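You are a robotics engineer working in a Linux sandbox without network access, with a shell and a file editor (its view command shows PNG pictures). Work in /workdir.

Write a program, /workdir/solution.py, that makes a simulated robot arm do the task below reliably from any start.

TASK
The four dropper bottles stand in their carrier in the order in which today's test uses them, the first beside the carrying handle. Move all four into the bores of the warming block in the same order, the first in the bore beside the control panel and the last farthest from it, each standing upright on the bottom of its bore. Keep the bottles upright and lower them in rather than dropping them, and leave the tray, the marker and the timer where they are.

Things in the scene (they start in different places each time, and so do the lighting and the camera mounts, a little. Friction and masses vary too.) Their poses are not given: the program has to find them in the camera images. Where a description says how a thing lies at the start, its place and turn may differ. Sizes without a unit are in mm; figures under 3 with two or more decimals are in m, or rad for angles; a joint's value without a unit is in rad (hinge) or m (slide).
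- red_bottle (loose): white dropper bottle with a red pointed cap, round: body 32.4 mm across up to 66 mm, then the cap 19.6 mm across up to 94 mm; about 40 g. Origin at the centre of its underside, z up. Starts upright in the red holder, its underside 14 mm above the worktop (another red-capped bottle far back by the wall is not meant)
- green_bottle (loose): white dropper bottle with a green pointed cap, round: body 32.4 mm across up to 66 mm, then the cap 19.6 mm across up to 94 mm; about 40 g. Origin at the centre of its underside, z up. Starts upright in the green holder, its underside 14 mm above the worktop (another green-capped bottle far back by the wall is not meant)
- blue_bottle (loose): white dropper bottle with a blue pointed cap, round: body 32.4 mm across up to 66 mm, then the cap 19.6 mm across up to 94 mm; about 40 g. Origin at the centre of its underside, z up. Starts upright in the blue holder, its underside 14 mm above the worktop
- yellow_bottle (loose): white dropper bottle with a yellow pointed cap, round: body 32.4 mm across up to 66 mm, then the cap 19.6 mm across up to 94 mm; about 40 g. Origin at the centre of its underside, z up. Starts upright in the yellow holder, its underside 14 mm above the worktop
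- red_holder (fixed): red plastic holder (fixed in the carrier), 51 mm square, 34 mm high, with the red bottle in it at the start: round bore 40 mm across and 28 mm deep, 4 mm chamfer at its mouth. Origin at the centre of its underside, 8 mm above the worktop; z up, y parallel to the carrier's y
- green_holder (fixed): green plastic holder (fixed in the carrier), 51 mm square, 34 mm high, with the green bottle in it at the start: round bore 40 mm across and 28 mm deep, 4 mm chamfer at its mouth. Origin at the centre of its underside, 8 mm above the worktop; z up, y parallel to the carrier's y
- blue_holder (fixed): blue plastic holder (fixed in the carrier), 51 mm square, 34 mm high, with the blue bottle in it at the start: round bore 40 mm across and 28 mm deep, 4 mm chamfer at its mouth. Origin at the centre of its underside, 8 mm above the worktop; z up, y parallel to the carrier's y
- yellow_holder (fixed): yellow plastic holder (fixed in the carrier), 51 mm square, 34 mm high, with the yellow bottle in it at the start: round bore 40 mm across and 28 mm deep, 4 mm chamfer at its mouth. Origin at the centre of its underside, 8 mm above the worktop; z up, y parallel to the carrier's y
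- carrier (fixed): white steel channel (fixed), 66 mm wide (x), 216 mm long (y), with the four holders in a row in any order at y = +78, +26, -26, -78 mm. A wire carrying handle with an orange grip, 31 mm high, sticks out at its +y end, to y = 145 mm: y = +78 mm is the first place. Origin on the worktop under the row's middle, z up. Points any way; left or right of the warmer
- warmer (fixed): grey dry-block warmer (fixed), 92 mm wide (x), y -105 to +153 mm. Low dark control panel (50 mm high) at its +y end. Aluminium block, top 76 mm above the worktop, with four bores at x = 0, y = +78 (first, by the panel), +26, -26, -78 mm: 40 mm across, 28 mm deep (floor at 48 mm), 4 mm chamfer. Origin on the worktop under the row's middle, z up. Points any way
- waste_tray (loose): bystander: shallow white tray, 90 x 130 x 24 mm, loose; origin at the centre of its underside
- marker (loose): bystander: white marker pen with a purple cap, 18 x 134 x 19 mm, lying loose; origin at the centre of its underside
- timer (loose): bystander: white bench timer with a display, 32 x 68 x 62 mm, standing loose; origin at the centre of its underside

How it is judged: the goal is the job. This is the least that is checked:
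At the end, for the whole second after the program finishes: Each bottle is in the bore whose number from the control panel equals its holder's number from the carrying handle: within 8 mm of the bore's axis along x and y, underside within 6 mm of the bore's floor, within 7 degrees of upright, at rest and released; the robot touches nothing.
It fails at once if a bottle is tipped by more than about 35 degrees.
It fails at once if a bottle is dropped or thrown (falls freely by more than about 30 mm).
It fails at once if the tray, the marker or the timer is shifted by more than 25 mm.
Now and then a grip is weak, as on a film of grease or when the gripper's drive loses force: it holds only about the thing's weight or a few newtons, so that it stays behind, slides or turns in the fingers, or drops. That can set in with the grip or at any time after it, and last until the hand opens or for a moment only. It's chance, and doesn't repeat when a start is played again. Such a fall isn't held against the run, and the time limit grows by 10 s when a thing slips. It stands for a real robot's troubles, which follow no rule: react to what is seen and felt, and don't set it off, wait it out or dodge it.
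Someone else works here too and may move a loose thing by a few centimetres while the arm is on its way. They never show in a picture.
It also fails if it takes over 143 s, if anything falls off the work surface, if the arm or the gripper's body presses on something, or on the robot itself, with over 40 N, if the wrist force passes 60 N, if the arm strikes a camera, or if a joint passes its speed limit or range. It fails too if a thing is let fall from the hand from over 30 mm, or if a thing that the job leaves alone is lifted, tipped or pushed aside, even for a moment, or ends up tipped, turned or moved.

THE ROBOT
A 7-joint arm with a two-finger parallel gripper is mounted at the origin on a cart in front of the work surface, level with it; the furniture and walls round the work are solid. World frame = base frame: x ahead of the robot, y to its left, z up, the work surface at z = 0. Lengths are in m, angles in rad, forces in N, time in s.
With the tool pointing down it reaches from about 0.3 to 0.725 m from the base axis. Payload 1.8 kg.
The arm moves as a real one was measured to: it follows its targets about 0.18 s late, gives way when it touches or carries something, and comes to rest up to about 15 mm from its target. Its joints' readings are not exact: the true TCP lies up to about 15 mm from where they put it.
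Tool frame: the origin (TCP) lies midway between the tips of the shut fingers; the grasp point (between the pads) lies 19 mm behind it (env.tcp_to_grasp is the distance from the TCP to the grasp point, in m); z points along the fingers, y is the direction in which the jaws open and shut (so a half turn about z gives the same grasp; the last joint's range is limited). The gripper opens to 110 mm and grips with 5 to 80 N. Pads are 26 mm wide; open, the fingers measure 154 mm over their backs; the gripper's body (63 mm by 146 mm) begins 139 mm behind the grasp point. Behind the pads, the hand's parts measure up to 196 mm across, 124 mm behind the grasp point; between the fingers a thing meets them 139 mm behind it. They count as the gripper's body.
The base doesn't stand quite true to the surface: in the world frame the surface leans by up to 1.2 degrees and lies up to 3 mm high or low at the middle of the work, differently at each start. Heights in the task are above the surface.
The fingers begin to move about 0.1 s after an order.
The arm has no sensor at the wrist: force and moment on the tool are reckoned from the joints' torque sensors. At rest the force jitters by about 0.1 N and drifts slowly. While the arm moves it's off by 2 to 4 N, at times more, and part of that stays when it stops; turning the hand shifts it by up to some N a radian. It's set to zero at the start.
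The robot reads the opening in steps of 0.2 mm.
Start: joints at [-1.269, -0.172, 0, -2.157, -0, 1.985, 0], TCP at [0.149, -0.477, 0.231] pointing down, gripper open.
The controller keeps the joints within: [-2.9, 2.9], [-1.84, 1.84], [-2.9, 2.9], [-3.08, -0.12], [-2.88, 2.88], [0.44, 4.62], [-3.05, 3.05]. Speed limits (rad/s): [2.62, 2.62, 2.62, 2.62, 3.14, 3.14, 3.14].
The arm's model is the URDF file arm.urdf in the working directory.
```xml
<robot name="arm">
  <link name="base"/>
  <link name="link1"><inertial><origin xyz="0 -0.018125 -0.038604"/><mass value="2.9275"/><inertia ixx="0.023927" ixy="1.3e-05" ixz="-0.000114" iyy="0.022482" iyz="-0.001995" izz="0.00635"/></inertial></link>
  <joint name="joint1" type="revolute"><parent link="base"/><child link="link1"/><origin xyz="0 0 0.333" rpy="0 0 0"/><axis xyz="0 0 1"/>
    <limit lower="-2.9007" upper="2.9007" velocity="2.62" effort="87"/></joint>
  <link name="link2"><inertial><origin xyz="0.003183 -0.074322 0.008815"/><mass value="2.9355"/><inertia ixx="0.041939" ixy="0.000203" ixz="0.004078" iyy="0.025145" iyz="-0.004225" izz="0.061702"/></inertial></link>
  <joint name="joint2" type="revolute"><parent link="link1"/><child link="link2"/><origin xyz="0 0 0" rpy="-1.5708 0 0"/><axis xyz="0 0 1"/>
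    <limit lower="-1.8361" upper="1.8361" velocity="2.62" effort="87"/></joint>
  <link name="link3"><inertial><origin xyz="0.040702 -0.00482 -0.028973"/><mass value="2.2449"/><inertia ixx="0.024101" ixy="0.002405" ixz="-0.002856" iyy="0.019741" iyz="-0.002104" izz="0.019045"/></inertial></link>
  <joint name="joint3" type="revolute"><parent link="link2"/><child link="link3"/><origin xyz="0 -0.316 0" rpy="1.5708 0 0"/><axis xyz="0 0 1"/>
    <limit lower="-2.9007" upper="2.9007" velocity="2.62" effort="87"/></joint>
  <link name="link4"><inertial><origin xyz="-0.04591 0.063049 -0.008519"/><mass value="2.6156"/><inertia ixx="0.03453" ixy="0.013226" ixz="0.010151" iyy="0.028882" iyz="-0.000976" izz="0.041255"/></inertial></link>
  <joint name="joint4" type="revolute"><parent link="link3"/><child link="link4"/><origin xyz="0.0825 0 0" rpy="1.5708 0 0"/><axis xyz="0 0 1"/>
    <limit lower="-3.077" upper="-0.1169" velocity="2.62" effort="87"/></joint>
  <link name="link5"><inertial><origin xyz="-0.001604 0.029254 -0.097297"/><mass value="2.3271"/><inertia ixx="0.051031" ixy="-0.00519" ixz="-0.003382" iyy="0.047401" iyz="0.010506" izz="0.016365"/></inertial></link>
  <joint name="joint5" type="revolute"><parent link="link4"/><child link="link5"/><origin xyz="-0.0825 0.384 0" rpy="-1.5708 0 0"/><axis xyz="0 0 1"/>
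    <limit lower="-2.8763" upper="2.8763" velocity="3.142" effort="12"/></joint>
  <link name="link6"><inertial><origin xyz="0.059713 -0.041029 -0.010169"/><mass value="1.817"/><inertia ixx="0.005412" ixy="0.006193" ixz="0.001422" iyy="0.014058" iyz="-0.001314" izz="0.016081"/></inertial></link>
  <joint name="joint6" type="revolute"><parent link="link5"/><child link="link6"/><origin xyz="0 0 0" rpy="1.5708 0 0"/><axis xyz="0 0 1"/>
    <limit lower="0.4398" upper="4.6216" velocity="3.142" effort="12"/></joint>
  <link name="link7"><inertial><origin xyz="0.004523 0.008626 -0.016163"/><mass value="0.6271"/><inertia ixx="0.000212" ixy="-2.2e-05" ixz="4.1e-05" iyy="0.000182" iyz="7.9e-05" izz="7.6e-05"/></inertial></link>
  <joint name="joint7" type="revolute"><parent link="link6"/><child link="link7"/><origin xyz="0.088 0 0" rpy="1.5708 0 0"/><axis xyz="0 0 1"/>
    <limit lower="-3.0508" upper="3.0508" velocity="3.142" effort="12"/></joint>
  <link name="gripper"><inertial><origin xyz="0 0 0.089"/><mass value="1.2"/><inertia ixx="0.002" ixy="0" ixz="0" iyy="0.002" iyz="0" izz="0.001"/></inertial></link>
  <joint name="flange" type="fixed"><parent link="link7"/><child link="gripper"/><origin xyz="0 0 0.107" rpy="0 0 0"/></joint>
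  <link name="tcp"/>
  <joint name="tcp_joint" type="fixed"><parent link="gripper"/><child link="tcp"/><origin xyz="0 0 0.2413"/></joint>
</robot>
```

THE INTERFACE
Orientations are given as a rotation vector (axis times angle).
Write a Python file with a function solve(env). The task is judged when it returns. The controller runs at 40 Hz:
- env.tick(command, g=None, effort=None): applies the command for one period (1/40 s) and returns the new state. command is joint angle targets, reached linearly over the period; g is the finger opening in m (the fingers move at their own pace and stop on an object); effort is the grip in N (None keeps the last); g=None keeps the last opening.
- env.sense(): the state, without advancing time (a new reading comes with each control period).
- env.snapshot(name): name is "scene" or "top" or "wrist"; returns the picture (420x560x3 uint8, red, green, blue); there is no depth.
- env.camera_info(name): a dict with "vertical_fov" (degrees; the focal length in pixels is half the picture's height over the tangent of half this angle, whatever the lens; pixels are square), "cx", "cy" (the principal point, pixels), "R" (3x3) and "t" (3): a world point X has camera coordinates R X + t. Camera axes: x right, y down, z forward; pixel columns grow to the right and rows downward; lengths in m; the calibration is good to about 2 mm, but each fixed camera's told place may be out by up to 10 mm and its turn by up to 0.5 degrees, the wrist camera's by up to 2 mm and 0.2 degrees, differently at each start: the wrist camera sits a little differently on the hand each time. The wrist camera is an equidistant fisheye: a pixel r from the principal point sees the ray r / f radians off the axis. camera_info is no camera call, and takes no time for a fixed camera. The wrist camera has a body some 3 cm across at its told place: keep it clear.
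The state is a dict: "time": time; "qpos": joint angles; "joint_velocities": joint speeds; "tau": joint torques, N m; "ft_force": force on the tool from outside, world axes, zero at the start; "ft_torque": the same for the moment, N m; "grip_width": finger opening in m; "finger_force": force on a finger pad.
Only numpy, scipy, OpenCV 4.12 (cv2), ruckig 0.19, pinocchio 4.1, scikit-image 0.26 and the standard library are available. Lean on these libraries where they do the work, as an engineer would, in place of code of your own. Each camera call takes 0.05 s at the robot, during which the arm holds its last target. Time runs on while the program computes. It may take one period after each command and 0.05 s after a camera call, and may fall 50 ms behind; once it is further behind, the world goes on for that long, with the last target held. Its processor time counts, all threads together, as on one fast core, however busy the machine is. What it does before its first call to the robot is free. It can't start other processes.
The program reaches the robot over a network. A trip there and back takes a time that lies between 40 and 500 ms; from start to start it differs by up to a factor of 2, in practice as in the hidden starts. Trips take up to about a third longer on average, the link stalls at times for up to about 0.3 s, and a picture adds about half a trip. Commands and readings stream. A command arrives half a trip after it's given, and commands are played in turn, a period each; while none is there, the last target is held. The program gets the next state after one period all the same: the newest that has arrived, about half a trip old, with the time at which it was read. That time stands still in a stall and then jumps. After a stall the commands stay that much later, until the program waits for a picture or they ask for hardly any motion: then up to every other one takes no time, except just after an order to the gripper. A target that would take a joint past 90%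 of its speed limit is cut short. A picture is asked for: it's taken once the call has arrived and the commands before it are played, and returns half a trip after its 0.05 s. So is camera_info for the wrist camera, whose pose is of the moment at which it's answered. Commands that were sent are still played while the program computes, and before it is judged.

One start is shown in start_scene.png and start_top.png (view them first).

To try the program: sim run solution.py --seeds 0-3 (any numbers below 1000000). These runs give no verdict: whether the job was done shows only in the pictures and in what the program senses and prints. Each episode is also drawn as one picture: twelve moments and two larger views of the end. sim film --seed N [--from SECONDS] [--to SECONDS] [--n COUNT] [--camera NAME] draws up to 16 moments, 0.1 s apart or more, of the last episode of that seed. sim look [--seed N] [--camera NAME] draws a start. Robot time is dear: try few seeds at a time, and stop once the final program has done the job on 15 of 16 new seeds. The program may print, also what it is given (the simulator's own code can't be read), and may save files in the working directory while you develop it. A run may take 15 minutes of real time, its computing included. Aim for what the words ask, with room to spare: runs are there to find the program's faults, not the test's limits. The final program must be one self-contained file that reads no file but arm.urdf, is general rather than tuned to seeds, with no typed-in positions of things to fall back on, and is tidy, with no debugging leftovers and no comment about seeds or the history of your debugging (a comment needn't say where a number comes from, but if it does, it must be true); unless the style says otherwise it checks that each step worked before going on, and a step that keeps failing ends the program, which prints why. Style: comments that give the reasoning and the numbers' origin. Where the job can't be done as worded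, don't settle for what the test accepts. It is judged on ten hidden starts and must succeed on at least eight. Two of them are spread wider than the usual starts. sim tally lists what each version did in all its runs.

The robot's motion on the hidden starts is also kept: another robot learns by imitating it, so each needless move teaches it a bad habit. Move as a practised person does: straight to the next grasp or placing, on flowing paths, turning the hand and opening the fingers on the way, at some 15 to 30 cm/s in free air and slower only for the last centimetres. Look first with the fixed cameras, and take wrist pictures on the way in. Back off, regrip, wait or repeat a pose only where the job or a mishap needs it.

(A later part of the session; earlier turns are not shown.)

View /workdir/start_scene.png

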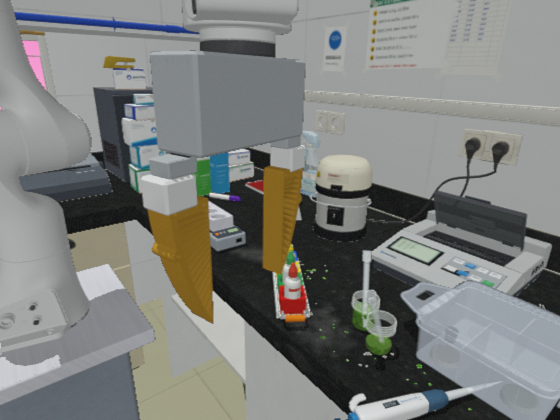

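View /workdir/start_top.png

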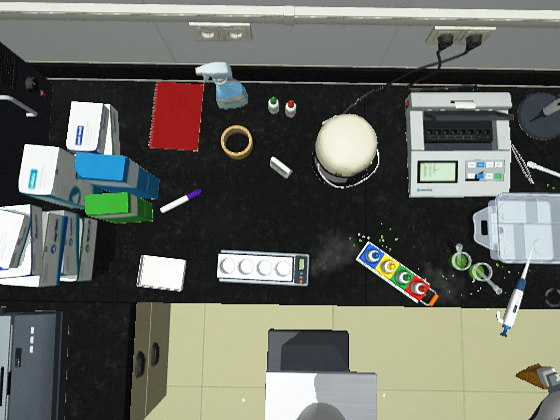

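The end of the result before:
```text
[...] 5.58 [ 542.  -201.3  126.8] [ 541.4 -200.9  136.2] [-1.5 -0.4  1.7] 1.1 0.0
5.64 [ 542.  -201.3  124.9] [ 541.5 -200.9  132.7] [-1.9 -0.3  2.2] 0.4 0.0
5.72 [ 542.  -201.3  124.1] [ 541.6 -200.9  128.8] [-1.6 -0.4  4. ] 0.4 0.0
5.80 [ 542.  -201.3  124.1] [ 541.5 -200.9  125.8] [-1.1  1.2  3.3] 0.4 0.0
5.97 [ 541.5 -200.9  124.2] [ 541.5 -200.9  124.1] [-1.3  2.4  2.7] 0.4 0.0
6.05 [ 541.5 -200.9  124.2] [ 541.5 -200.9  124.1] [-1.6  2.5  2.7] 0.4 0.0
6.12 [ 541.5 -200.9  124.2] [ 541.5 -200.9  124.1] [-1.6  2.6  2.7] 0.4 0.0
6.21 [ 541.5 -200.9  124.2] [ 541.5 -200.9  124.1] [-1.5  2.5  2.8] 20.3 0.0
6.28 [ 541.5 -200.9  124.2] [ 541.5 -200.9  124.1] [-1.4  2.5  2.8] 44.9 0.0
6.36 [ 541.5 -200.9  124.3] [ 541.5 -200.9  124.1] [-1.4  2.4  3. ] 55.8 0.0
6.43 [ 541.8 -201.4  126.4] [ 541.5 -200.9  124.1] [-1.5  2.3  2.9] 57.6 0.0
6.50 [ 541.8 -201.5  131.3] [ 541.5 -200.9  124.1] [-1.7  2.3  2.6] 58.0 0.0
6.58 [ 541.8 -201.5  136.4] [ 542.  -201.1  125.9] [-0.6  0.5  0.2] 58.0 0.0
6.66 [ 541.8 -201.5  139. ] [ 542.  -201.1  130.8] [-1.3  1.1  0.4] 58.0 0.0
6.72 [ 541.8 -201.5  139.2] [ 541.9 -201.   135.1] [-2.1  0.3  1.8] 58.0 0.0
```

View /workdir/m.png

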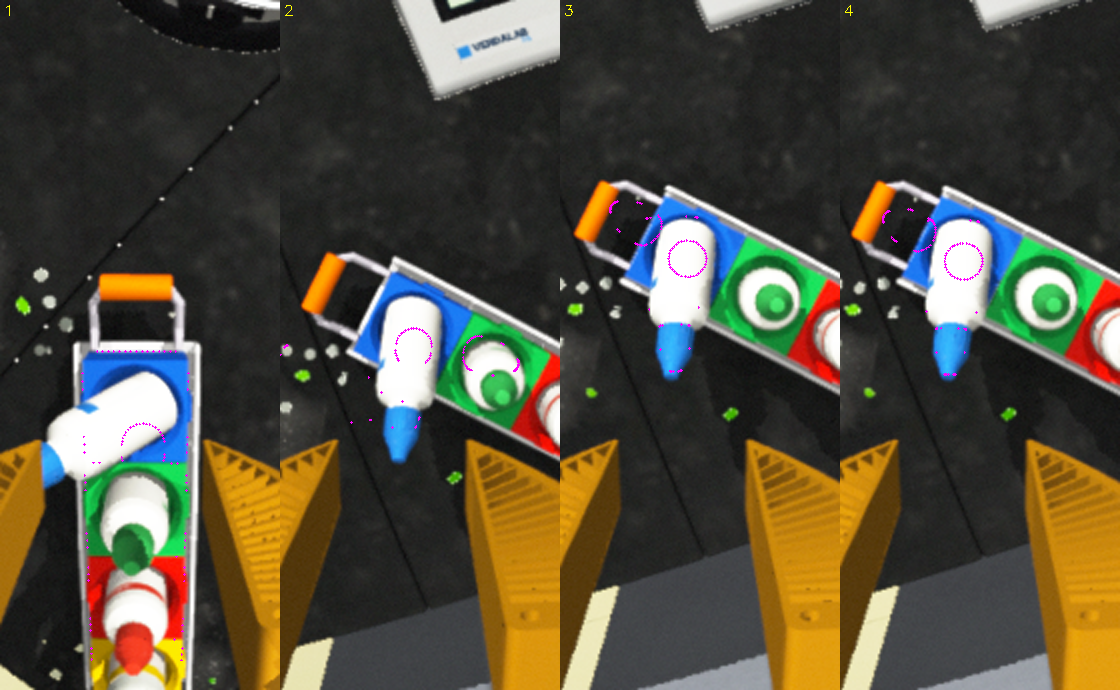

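```bash
cd /workdir && sim run solution.py --seeds 1000-1003
```

```text
seed 1000: ran (37.78 s, 0.33 s of it while the program computed)
  peaks (forces smoothed over 0.04 s; joint_speed as a share of its limit): {'wrist_N': 6.31, 'joint_speed': 0.31}
  printed:
    all four bottles are in the warmer: red, green, blue, yellow
seed 1001: ran (37.93 s, 0.05 s of it while the program computed)
  peaks (forces smoothed over 0.04 s; joint_speed as a share of its limit): {'wrist_N': 4.63, 'joint_speed': 0.46}
  printed:
    all four bottles are in the warmer: blue, green, red, yellow
seed 1002: ran (37.55 s, 0.09 s of it while the program computed)
  peaks (forces smoothed over 0.04 s; joint_speed as a share of its limit): {'wrist_N': 5.11, 'joint_speed': 0.55}
  printed:
    all four bottles are in the warmer: blue, yellow, green, red
seed 1003: ran (39.44 s, 0.18 s of it while the program computed)
  peaks (forces smoothed over 0.04 s; joint_speed as a share of its limit): {'wrist_N': 8.01, 'joint_speed': 0.27}
  printed:
    all four bottles are in the warmer: yellow, red, blue, green
seed 1000 drawn, picture: /workdir/pics/film_47_1000.png
seed 1001 drawn, picture: /workdir/pics/film_47_1001.png
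seed 1002 drawn, picture: /workdir/pics/film_47_1002.png
seed 1003 drawn, picture: /workdir/pics/film_47_1003.png
4 run
```

View /workdir/pics/film_47_1000.png

```bash
cd /workdir && cat > ends.py <<'EOF'
import sys,glob,cv2,numpy as np
rows=[]
for s in sys.argv[1:]:
    f=sorted(glob.glob(f'pics/film_*_{s}.png'),key=lambda p:int(p.split('_')[1]))[-1]
    im=cv2.imread(f)[675:]; cv2.putText(im,s,(20,50),0,1,(0,255,255),2); rows.append(im)
cv2.imwrite('m.png',np.vstack(rows))
EOF
python ends.py 1001 1002 1003
```

View /workdir/m.png

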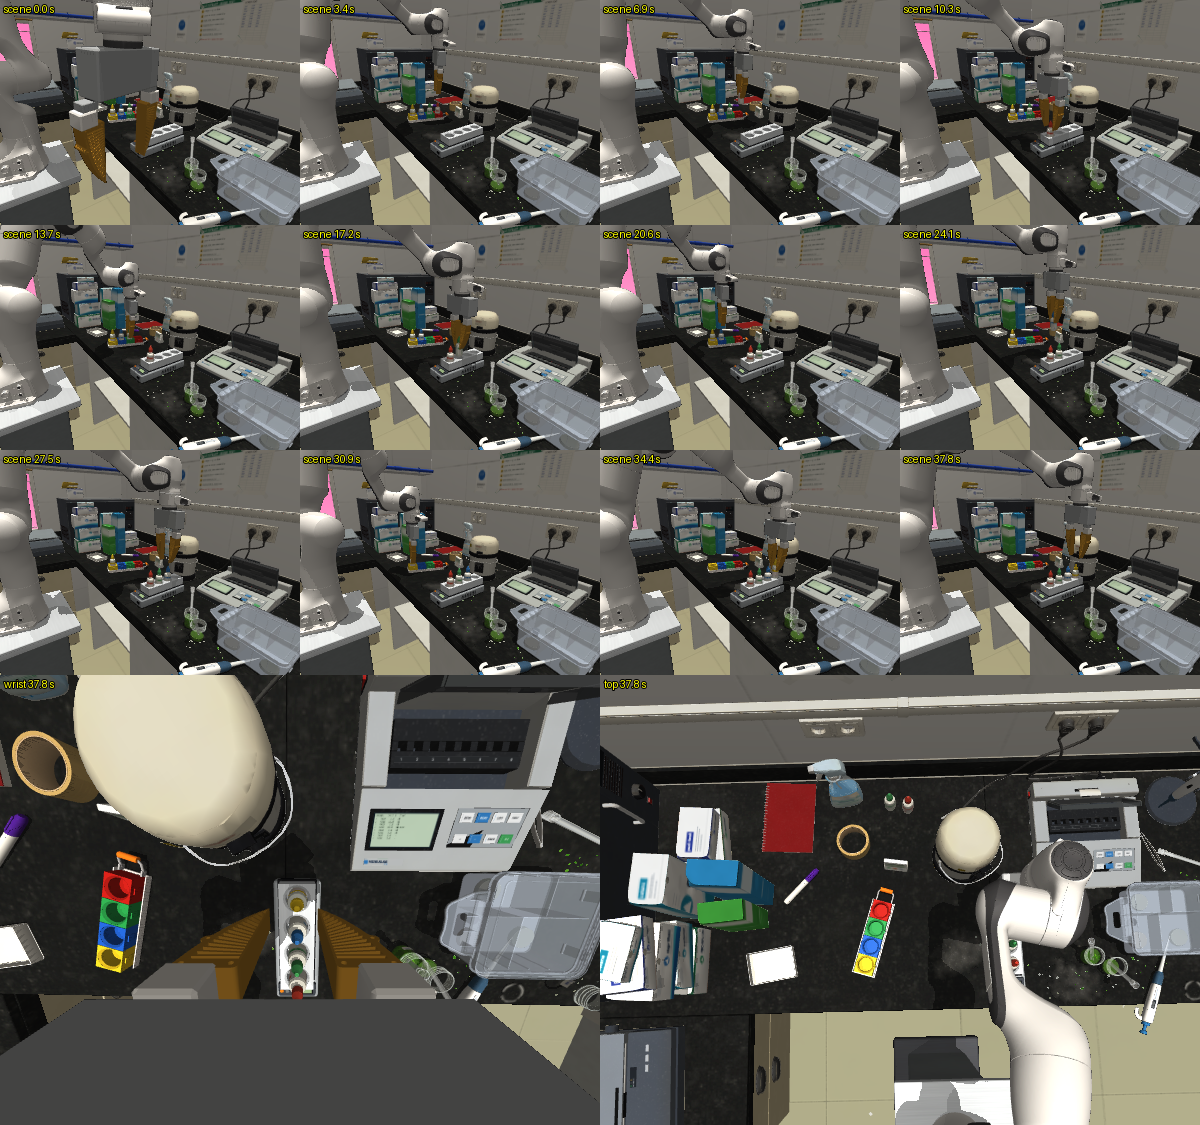

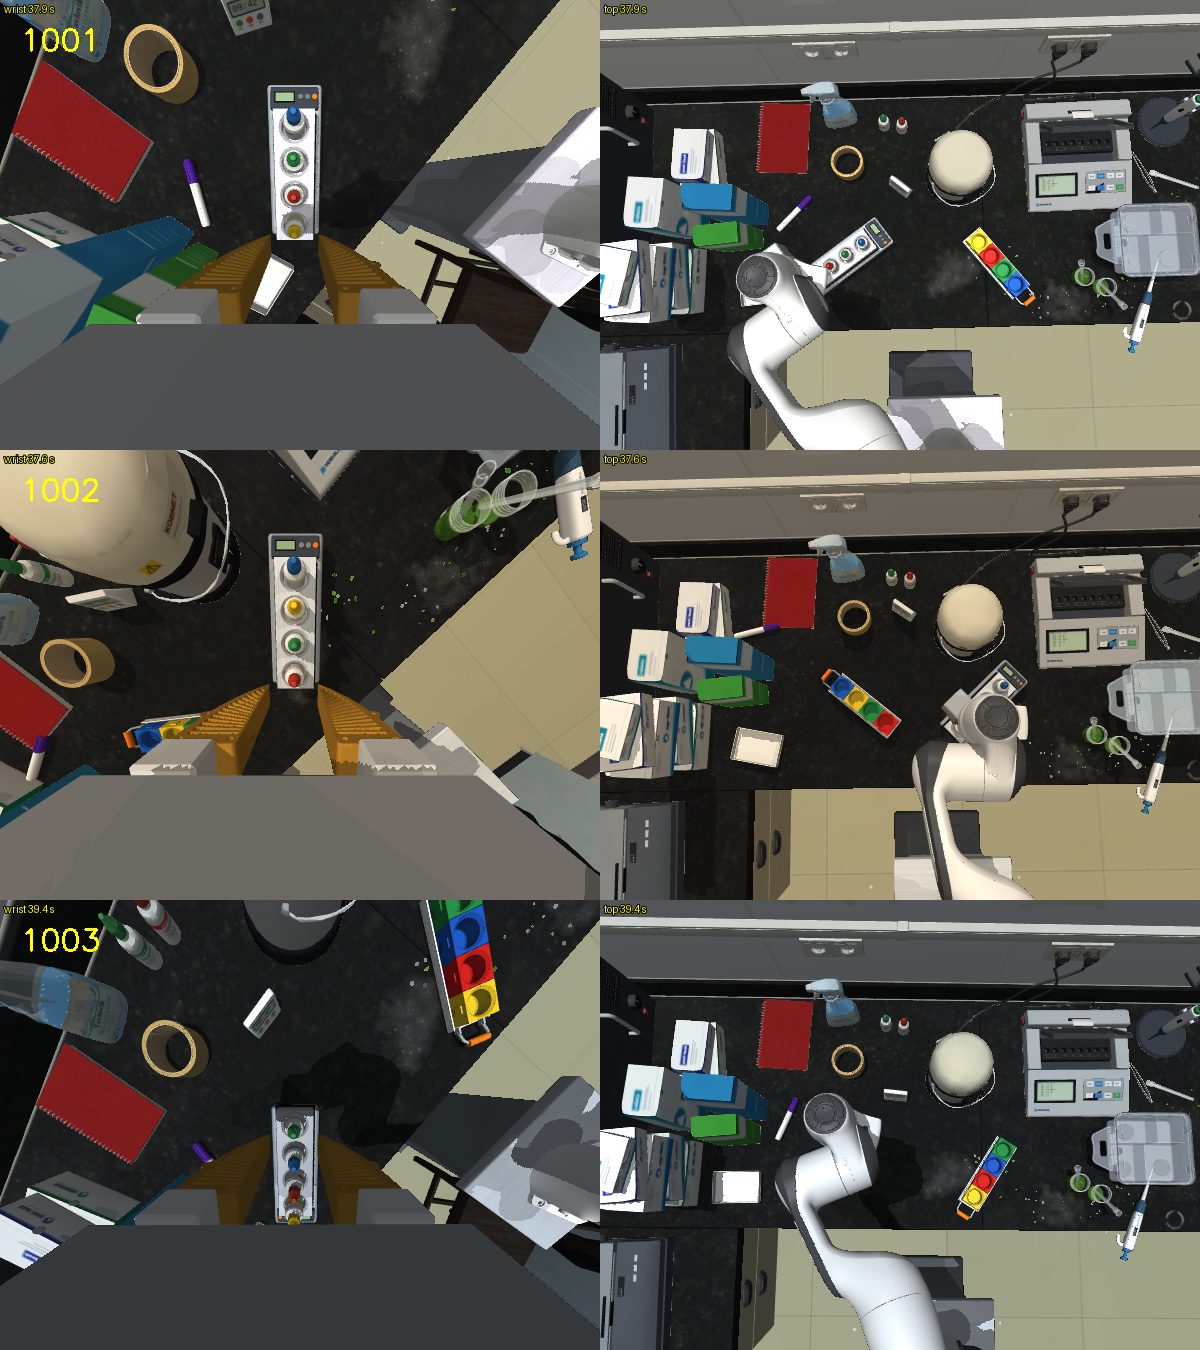

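```bash
cd /workdir && sim run solution.py --seeds 1004-1007 && python ends.py 1004 1005 1006 1007
```

View /workdir/m.png

```text
seed 1004: ran (38.78 s, 0.25 s of it while the program computed)
  peaks (forces smoothed over 0.04 s; joint_speed as a share of its limit): {'wrist_N': 5.2, 'joint_speed': 0.38}
  printed:
    all four bottles are in the warmer: green, red, blue, yellow
seed 1005: ran (41.6 s, 0.27 s of it while the program computed)
  peaks (forces smoothed over 0.04 s; joint_speed as a share of its limit): {'wrist_N': 12.58, 'joint_speed': 0.42}
  printed:
    the green bottle slipped
    all four bottles are in the warmer: green, yellow, red, blue
seed 1006: ran (40.68 s, 0.32 s of it while the program computed)
  peaks (forces smoothed over 0.04 s; joint_speed as a share of its limit): {'wrist_N': 5.99, 'joint_speed': 0.34}
  printed:
    all four bottles are in the warmer: blue, yellow, green, red
seed 1007: ran (43.12 s, 0.35 s of it while the program computed)
  peaks (forces smoothed over 0.04 s; joint_speed as a share of its limit): {'wrist_N': 6.64, 'joint_speed': 0.31}
  printed:
    the red bottle slipped
    all four bottles are in the warmer: green, blue, yellow, red
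seed 1004 drawn, picture: /workdir/pics/film_51_1004.png
seed 1005 drawn, picture: /workdir/pics/film_51_1005.png
seed 1006 drawn, picture: /workdir/pics/film_51_1006.png
seed 1007 drawn, picture: /workdir/pics/film_51_1007.png
4 run
```

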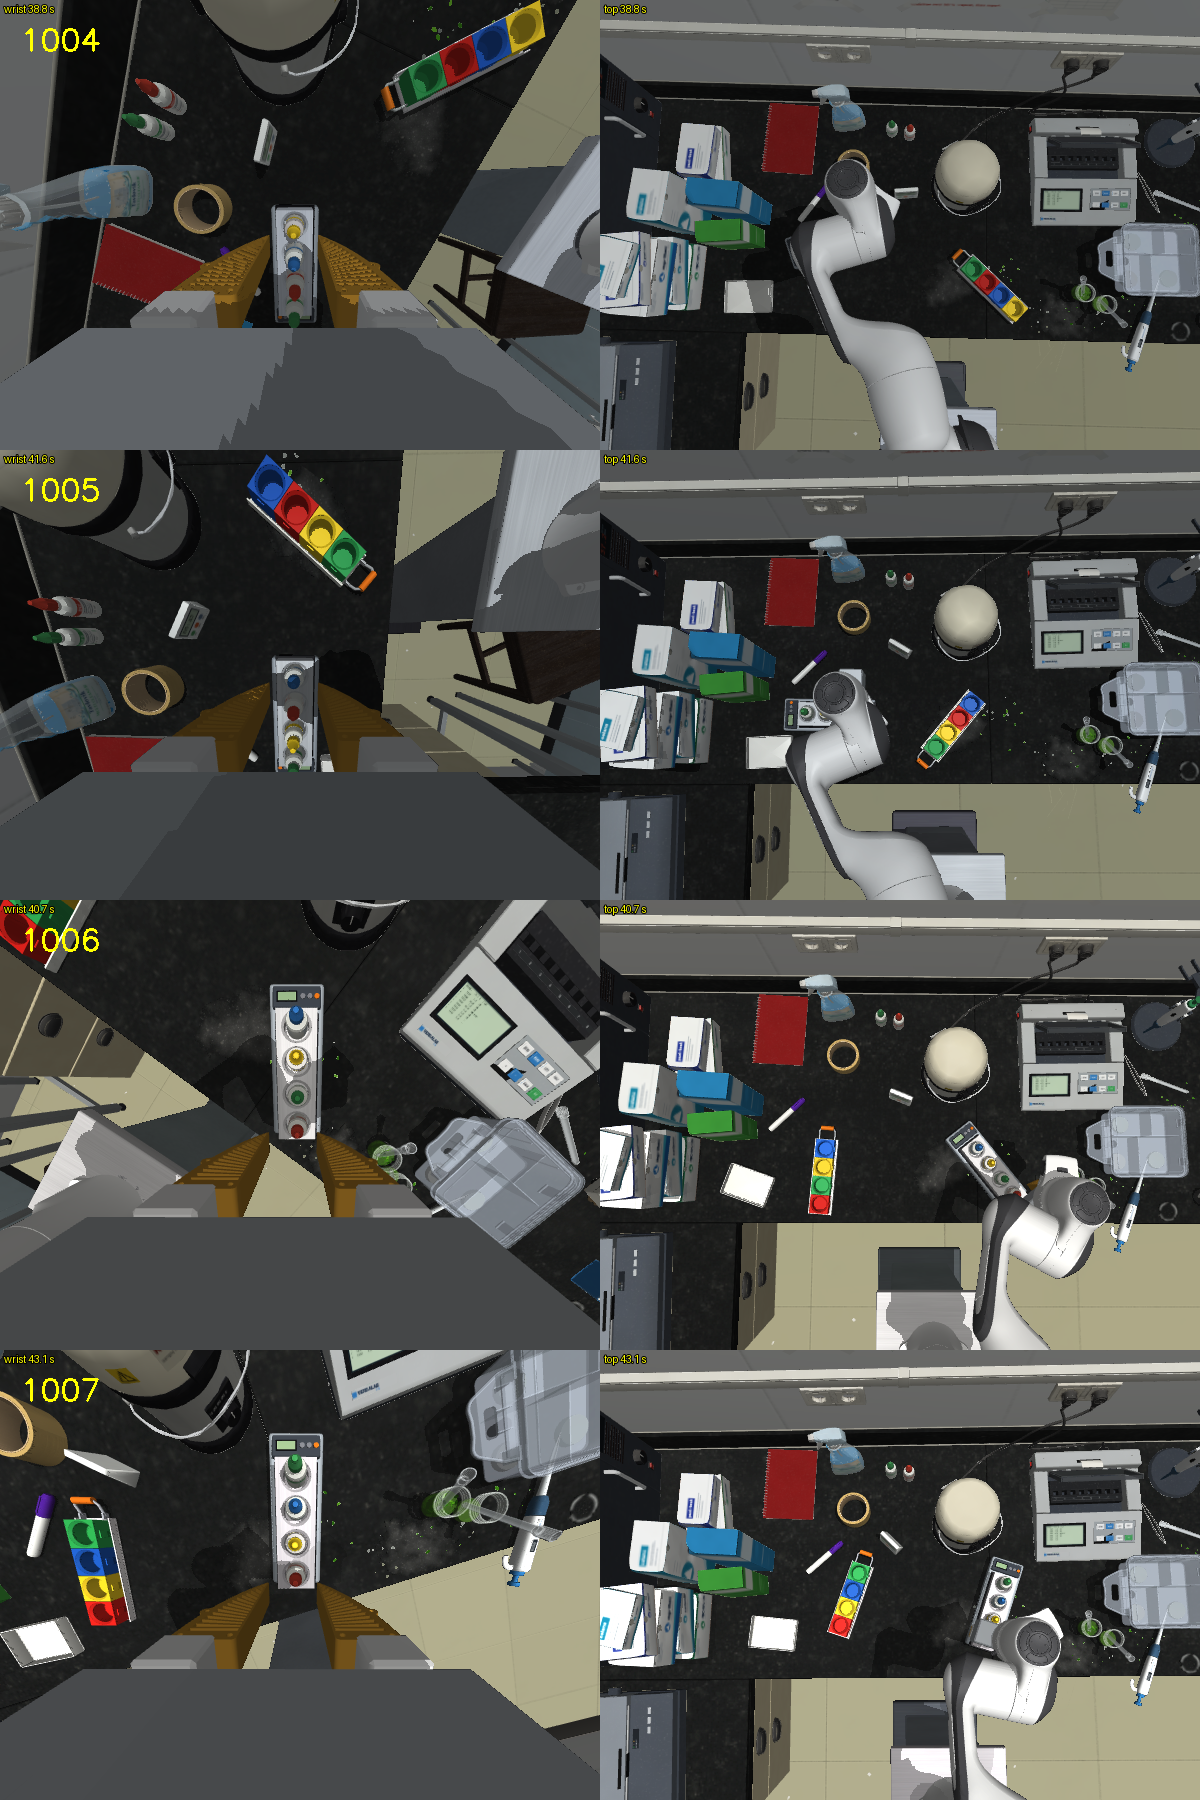

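```bash
cd /workdir && sim run solution.py --seeds 1008-1011 && python ends.py 1008 1009 1010 1011
```

View /workdir/m.png

```text
seed 1008: ran (39.18 s, 0.11 s of it while the program computed)
  peaks (forces smoothed over 0.04 s; joint_speed as a share of its limit): {'wrist_N': 5.46, 'joint_speed': 0.29}
  printed:
    the green bottle slipped
    all four bottles are in the warmer: blue, red, green, yellow
seed 1009: ran (38.38 s, 0.45 s of it while the program computed)
  peaks (forces smoothed over 0.04 s; joint_speed as a share of its limit): {'wrist_N': 4.89, 'joint_speed': 0.25}
  printed:
    all four bottles are in the warmer: yellow, green, red, blue
seed 1010: ran (40.43 s, 0.08 s of it while the program computed)
  peaks (forces smoothed over 0.04 s; joint_speed as a share of its limit): {'wrist_N': 6.68, 'joint_speed': 0.32}
  printed:
    all four bottles are in the warmer: green, red, blue, yellow
seed 1011: ran (36.9 s, 0.39 s of it while the program computed)
  peaks (forces smoothed over 0.04 s; joint_speed as a share of its limit): {'wrist_N': 6.04, 'joint_speed': 0.3}
  printed:
    all four bottles are in the warmer: yellow, red, green, blue
seed 1008 drawn, picture: /workdir/pics/film_55_1008.png
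seed 1009 drawn, picture: /workdir/pics/film_55_1009.png
seed 1010 drawn, picture: /workdir/pics/film_55_1010.png
seed 1011 drawn, picture: /workdir/pics/film_55_1011.png
4 run
```

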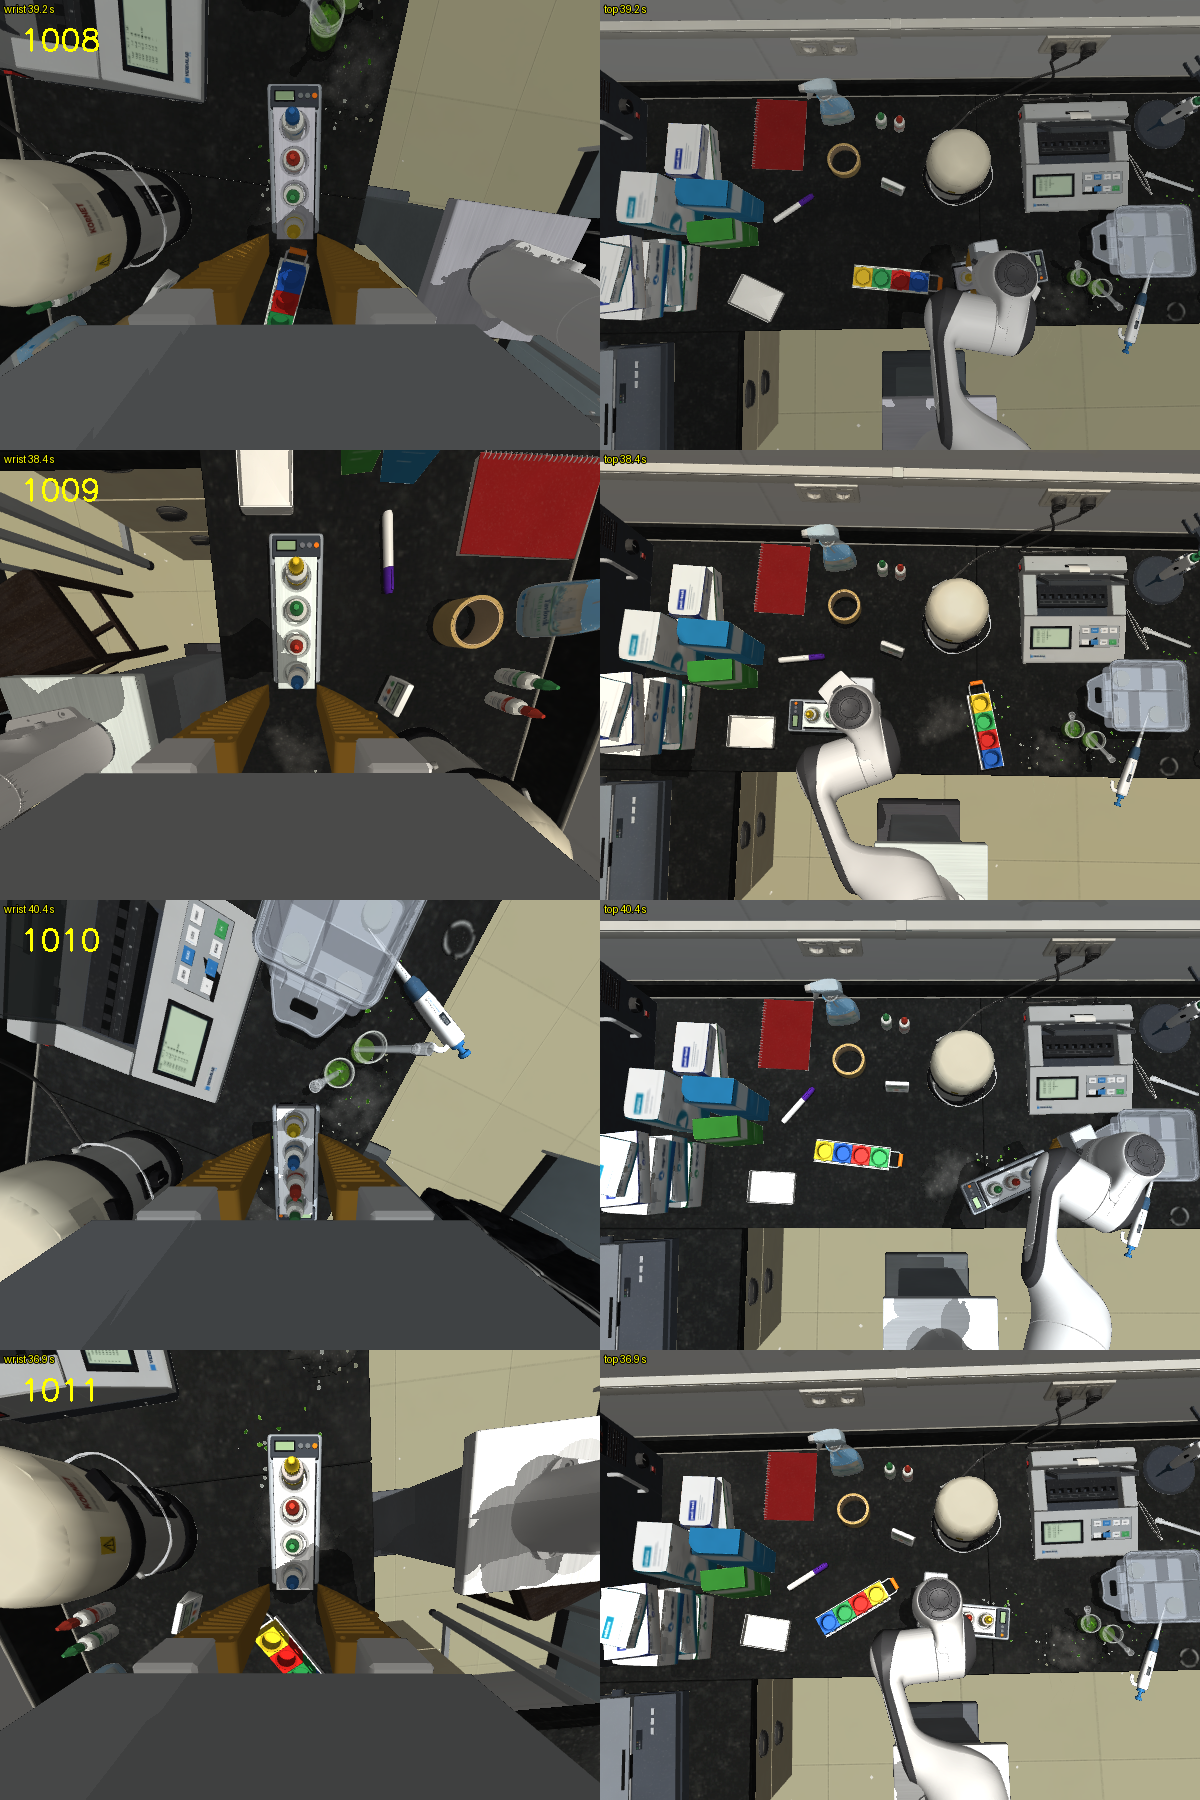

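```bash
cd /workdir && sim run solution.py --seeds 1012-1015 && python ends.py 1012 1013 1014 1015; sim tally | tail -3
```

View /workdir/m.png

```text
seed 1012: ran (40.88 s, 0.23 s of it while the program computed)
  peaks (forces smoothed over 0.04 s; joint_speed as a share of its limit): {'wrist_N': 6.1, 'joint_speed': 0.42}
  printed:
    all four bottles are in the warmer: yellow, red, blue, green
seed 1013: ran (33.81 s, 0.26 s of it while the program computed)
  peaks (forces smoothed over 0.04 s; joint_speed as a share of its limit): {'wrist_N': 5.34, 'joint_speed': 0.33}
  printed:
    all four bottles are in the warmer: green, red, blue, yellow
seed 1014: ran (35.3 s, 0.26 s of it while the program computed)
  peaks (forces smoothed over 0.04 s; joint_speed as a share of its limit): {'wrist_N': 4.05, 'joint_speed': 0.56}
  printed:
    all four bottles are in the warmer: yellow, green, red, blue
seed 1015: ran (33.92 s, 0.25 s of it while the program computed)
  peaks (forces smoothed over 0.04 s; joint_speed as a share of its limit): {'wrist_N': 9.59, 'joint_speed': 0.42}
  printed:
    all four bottles are in the warmer: yellow, green, blue, red
seed 1012 drawn, picture: /workdir/pics/film_59_1012.png
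seed 1013 drawn, picture: /workdir/pics/film_59_1013.png
seed 1014 drawn, picture: /workdir/pics/film_59_1014.png
seed 1015 drawn, picture: /workdir/pics/film_59_1015.png
4 run
version 16, dev3.py: 1 runs, on seeds 25; peak wrist force 8 N, highest fall 44 mm, largest shift of a thing to be left alone 0 mm
version 17, dev.py: 1 runs, on seeds 25; peak wrist force 2 N, highest fall 44 mm, largest shift of a thing to be left alone 0 mm
version 18, solution.py as it stands: 16 runs, on seeds 1000-1015; peak wrist force 13 N, highest fall 0 mm, largest shift of a thing to be left alone 0 mm
```

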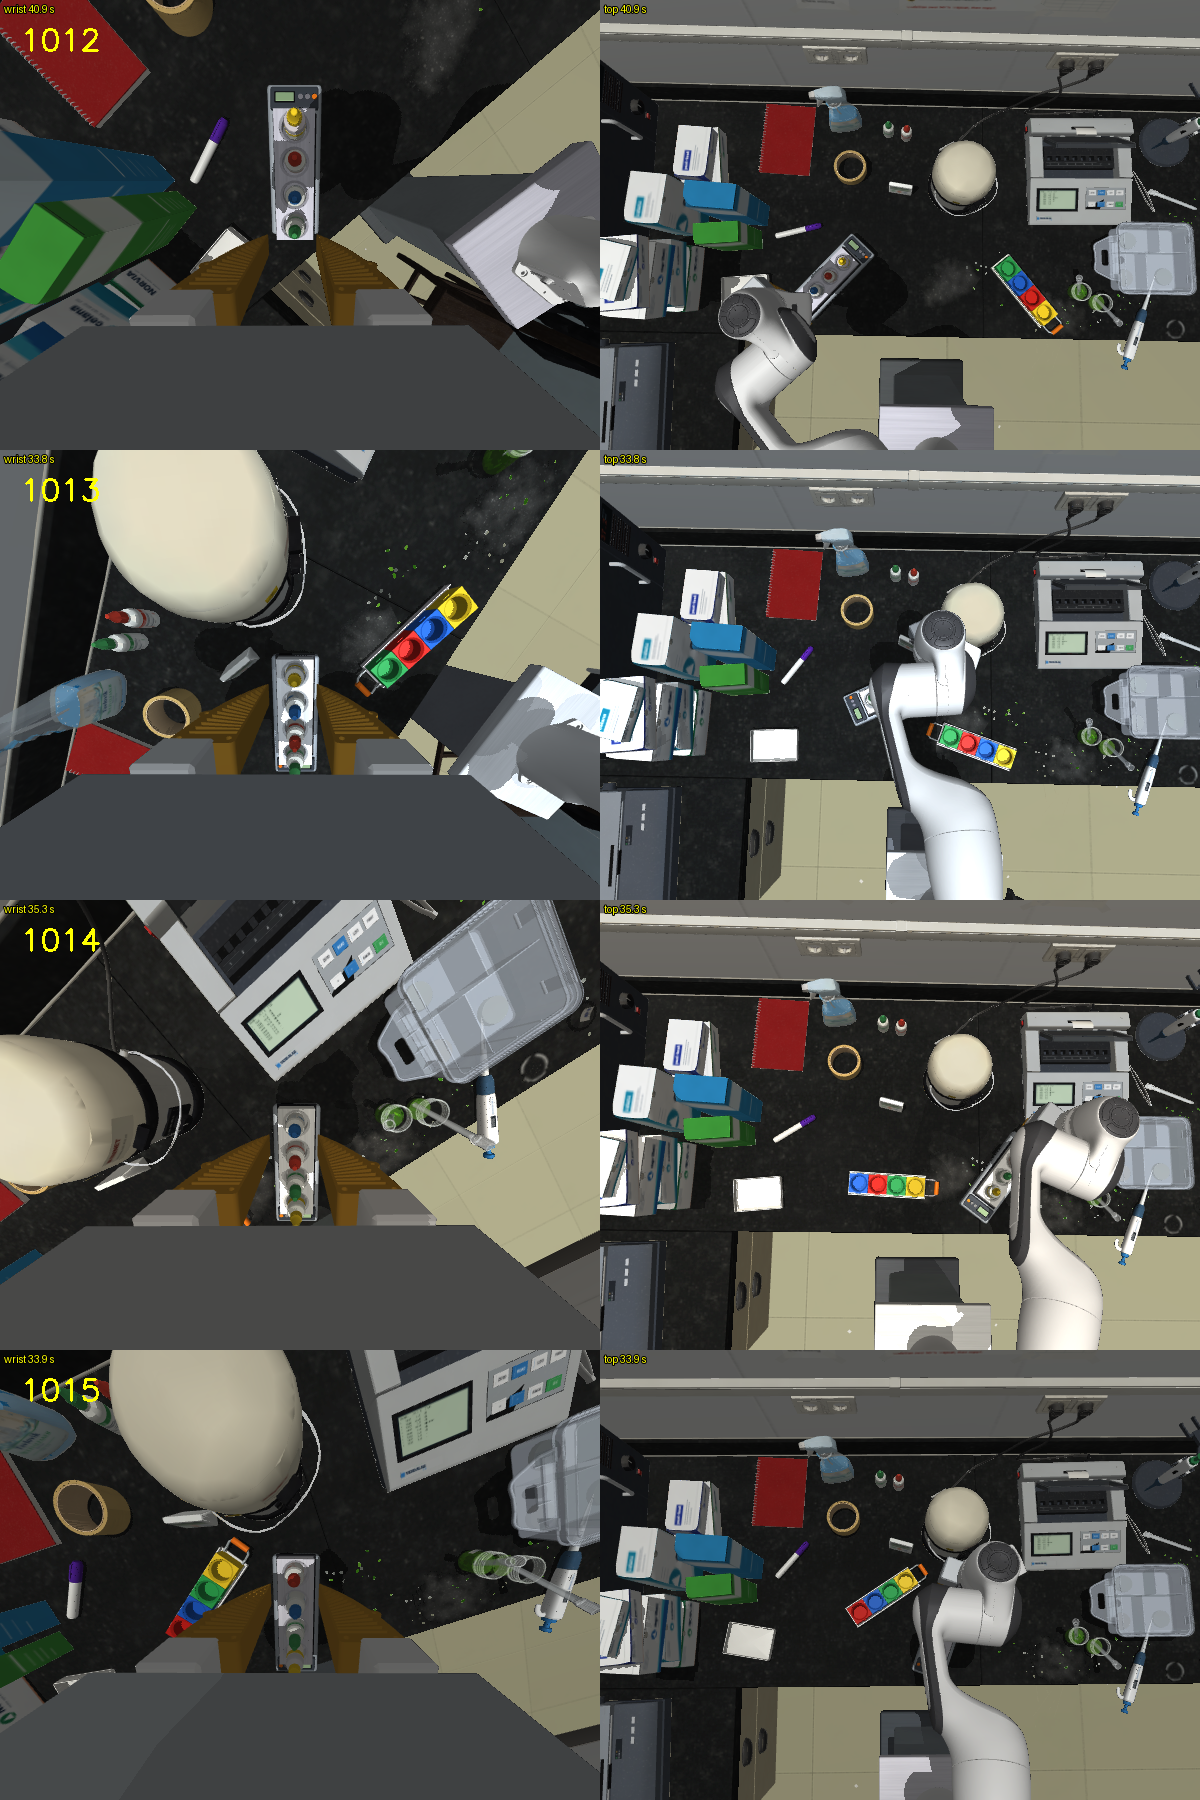

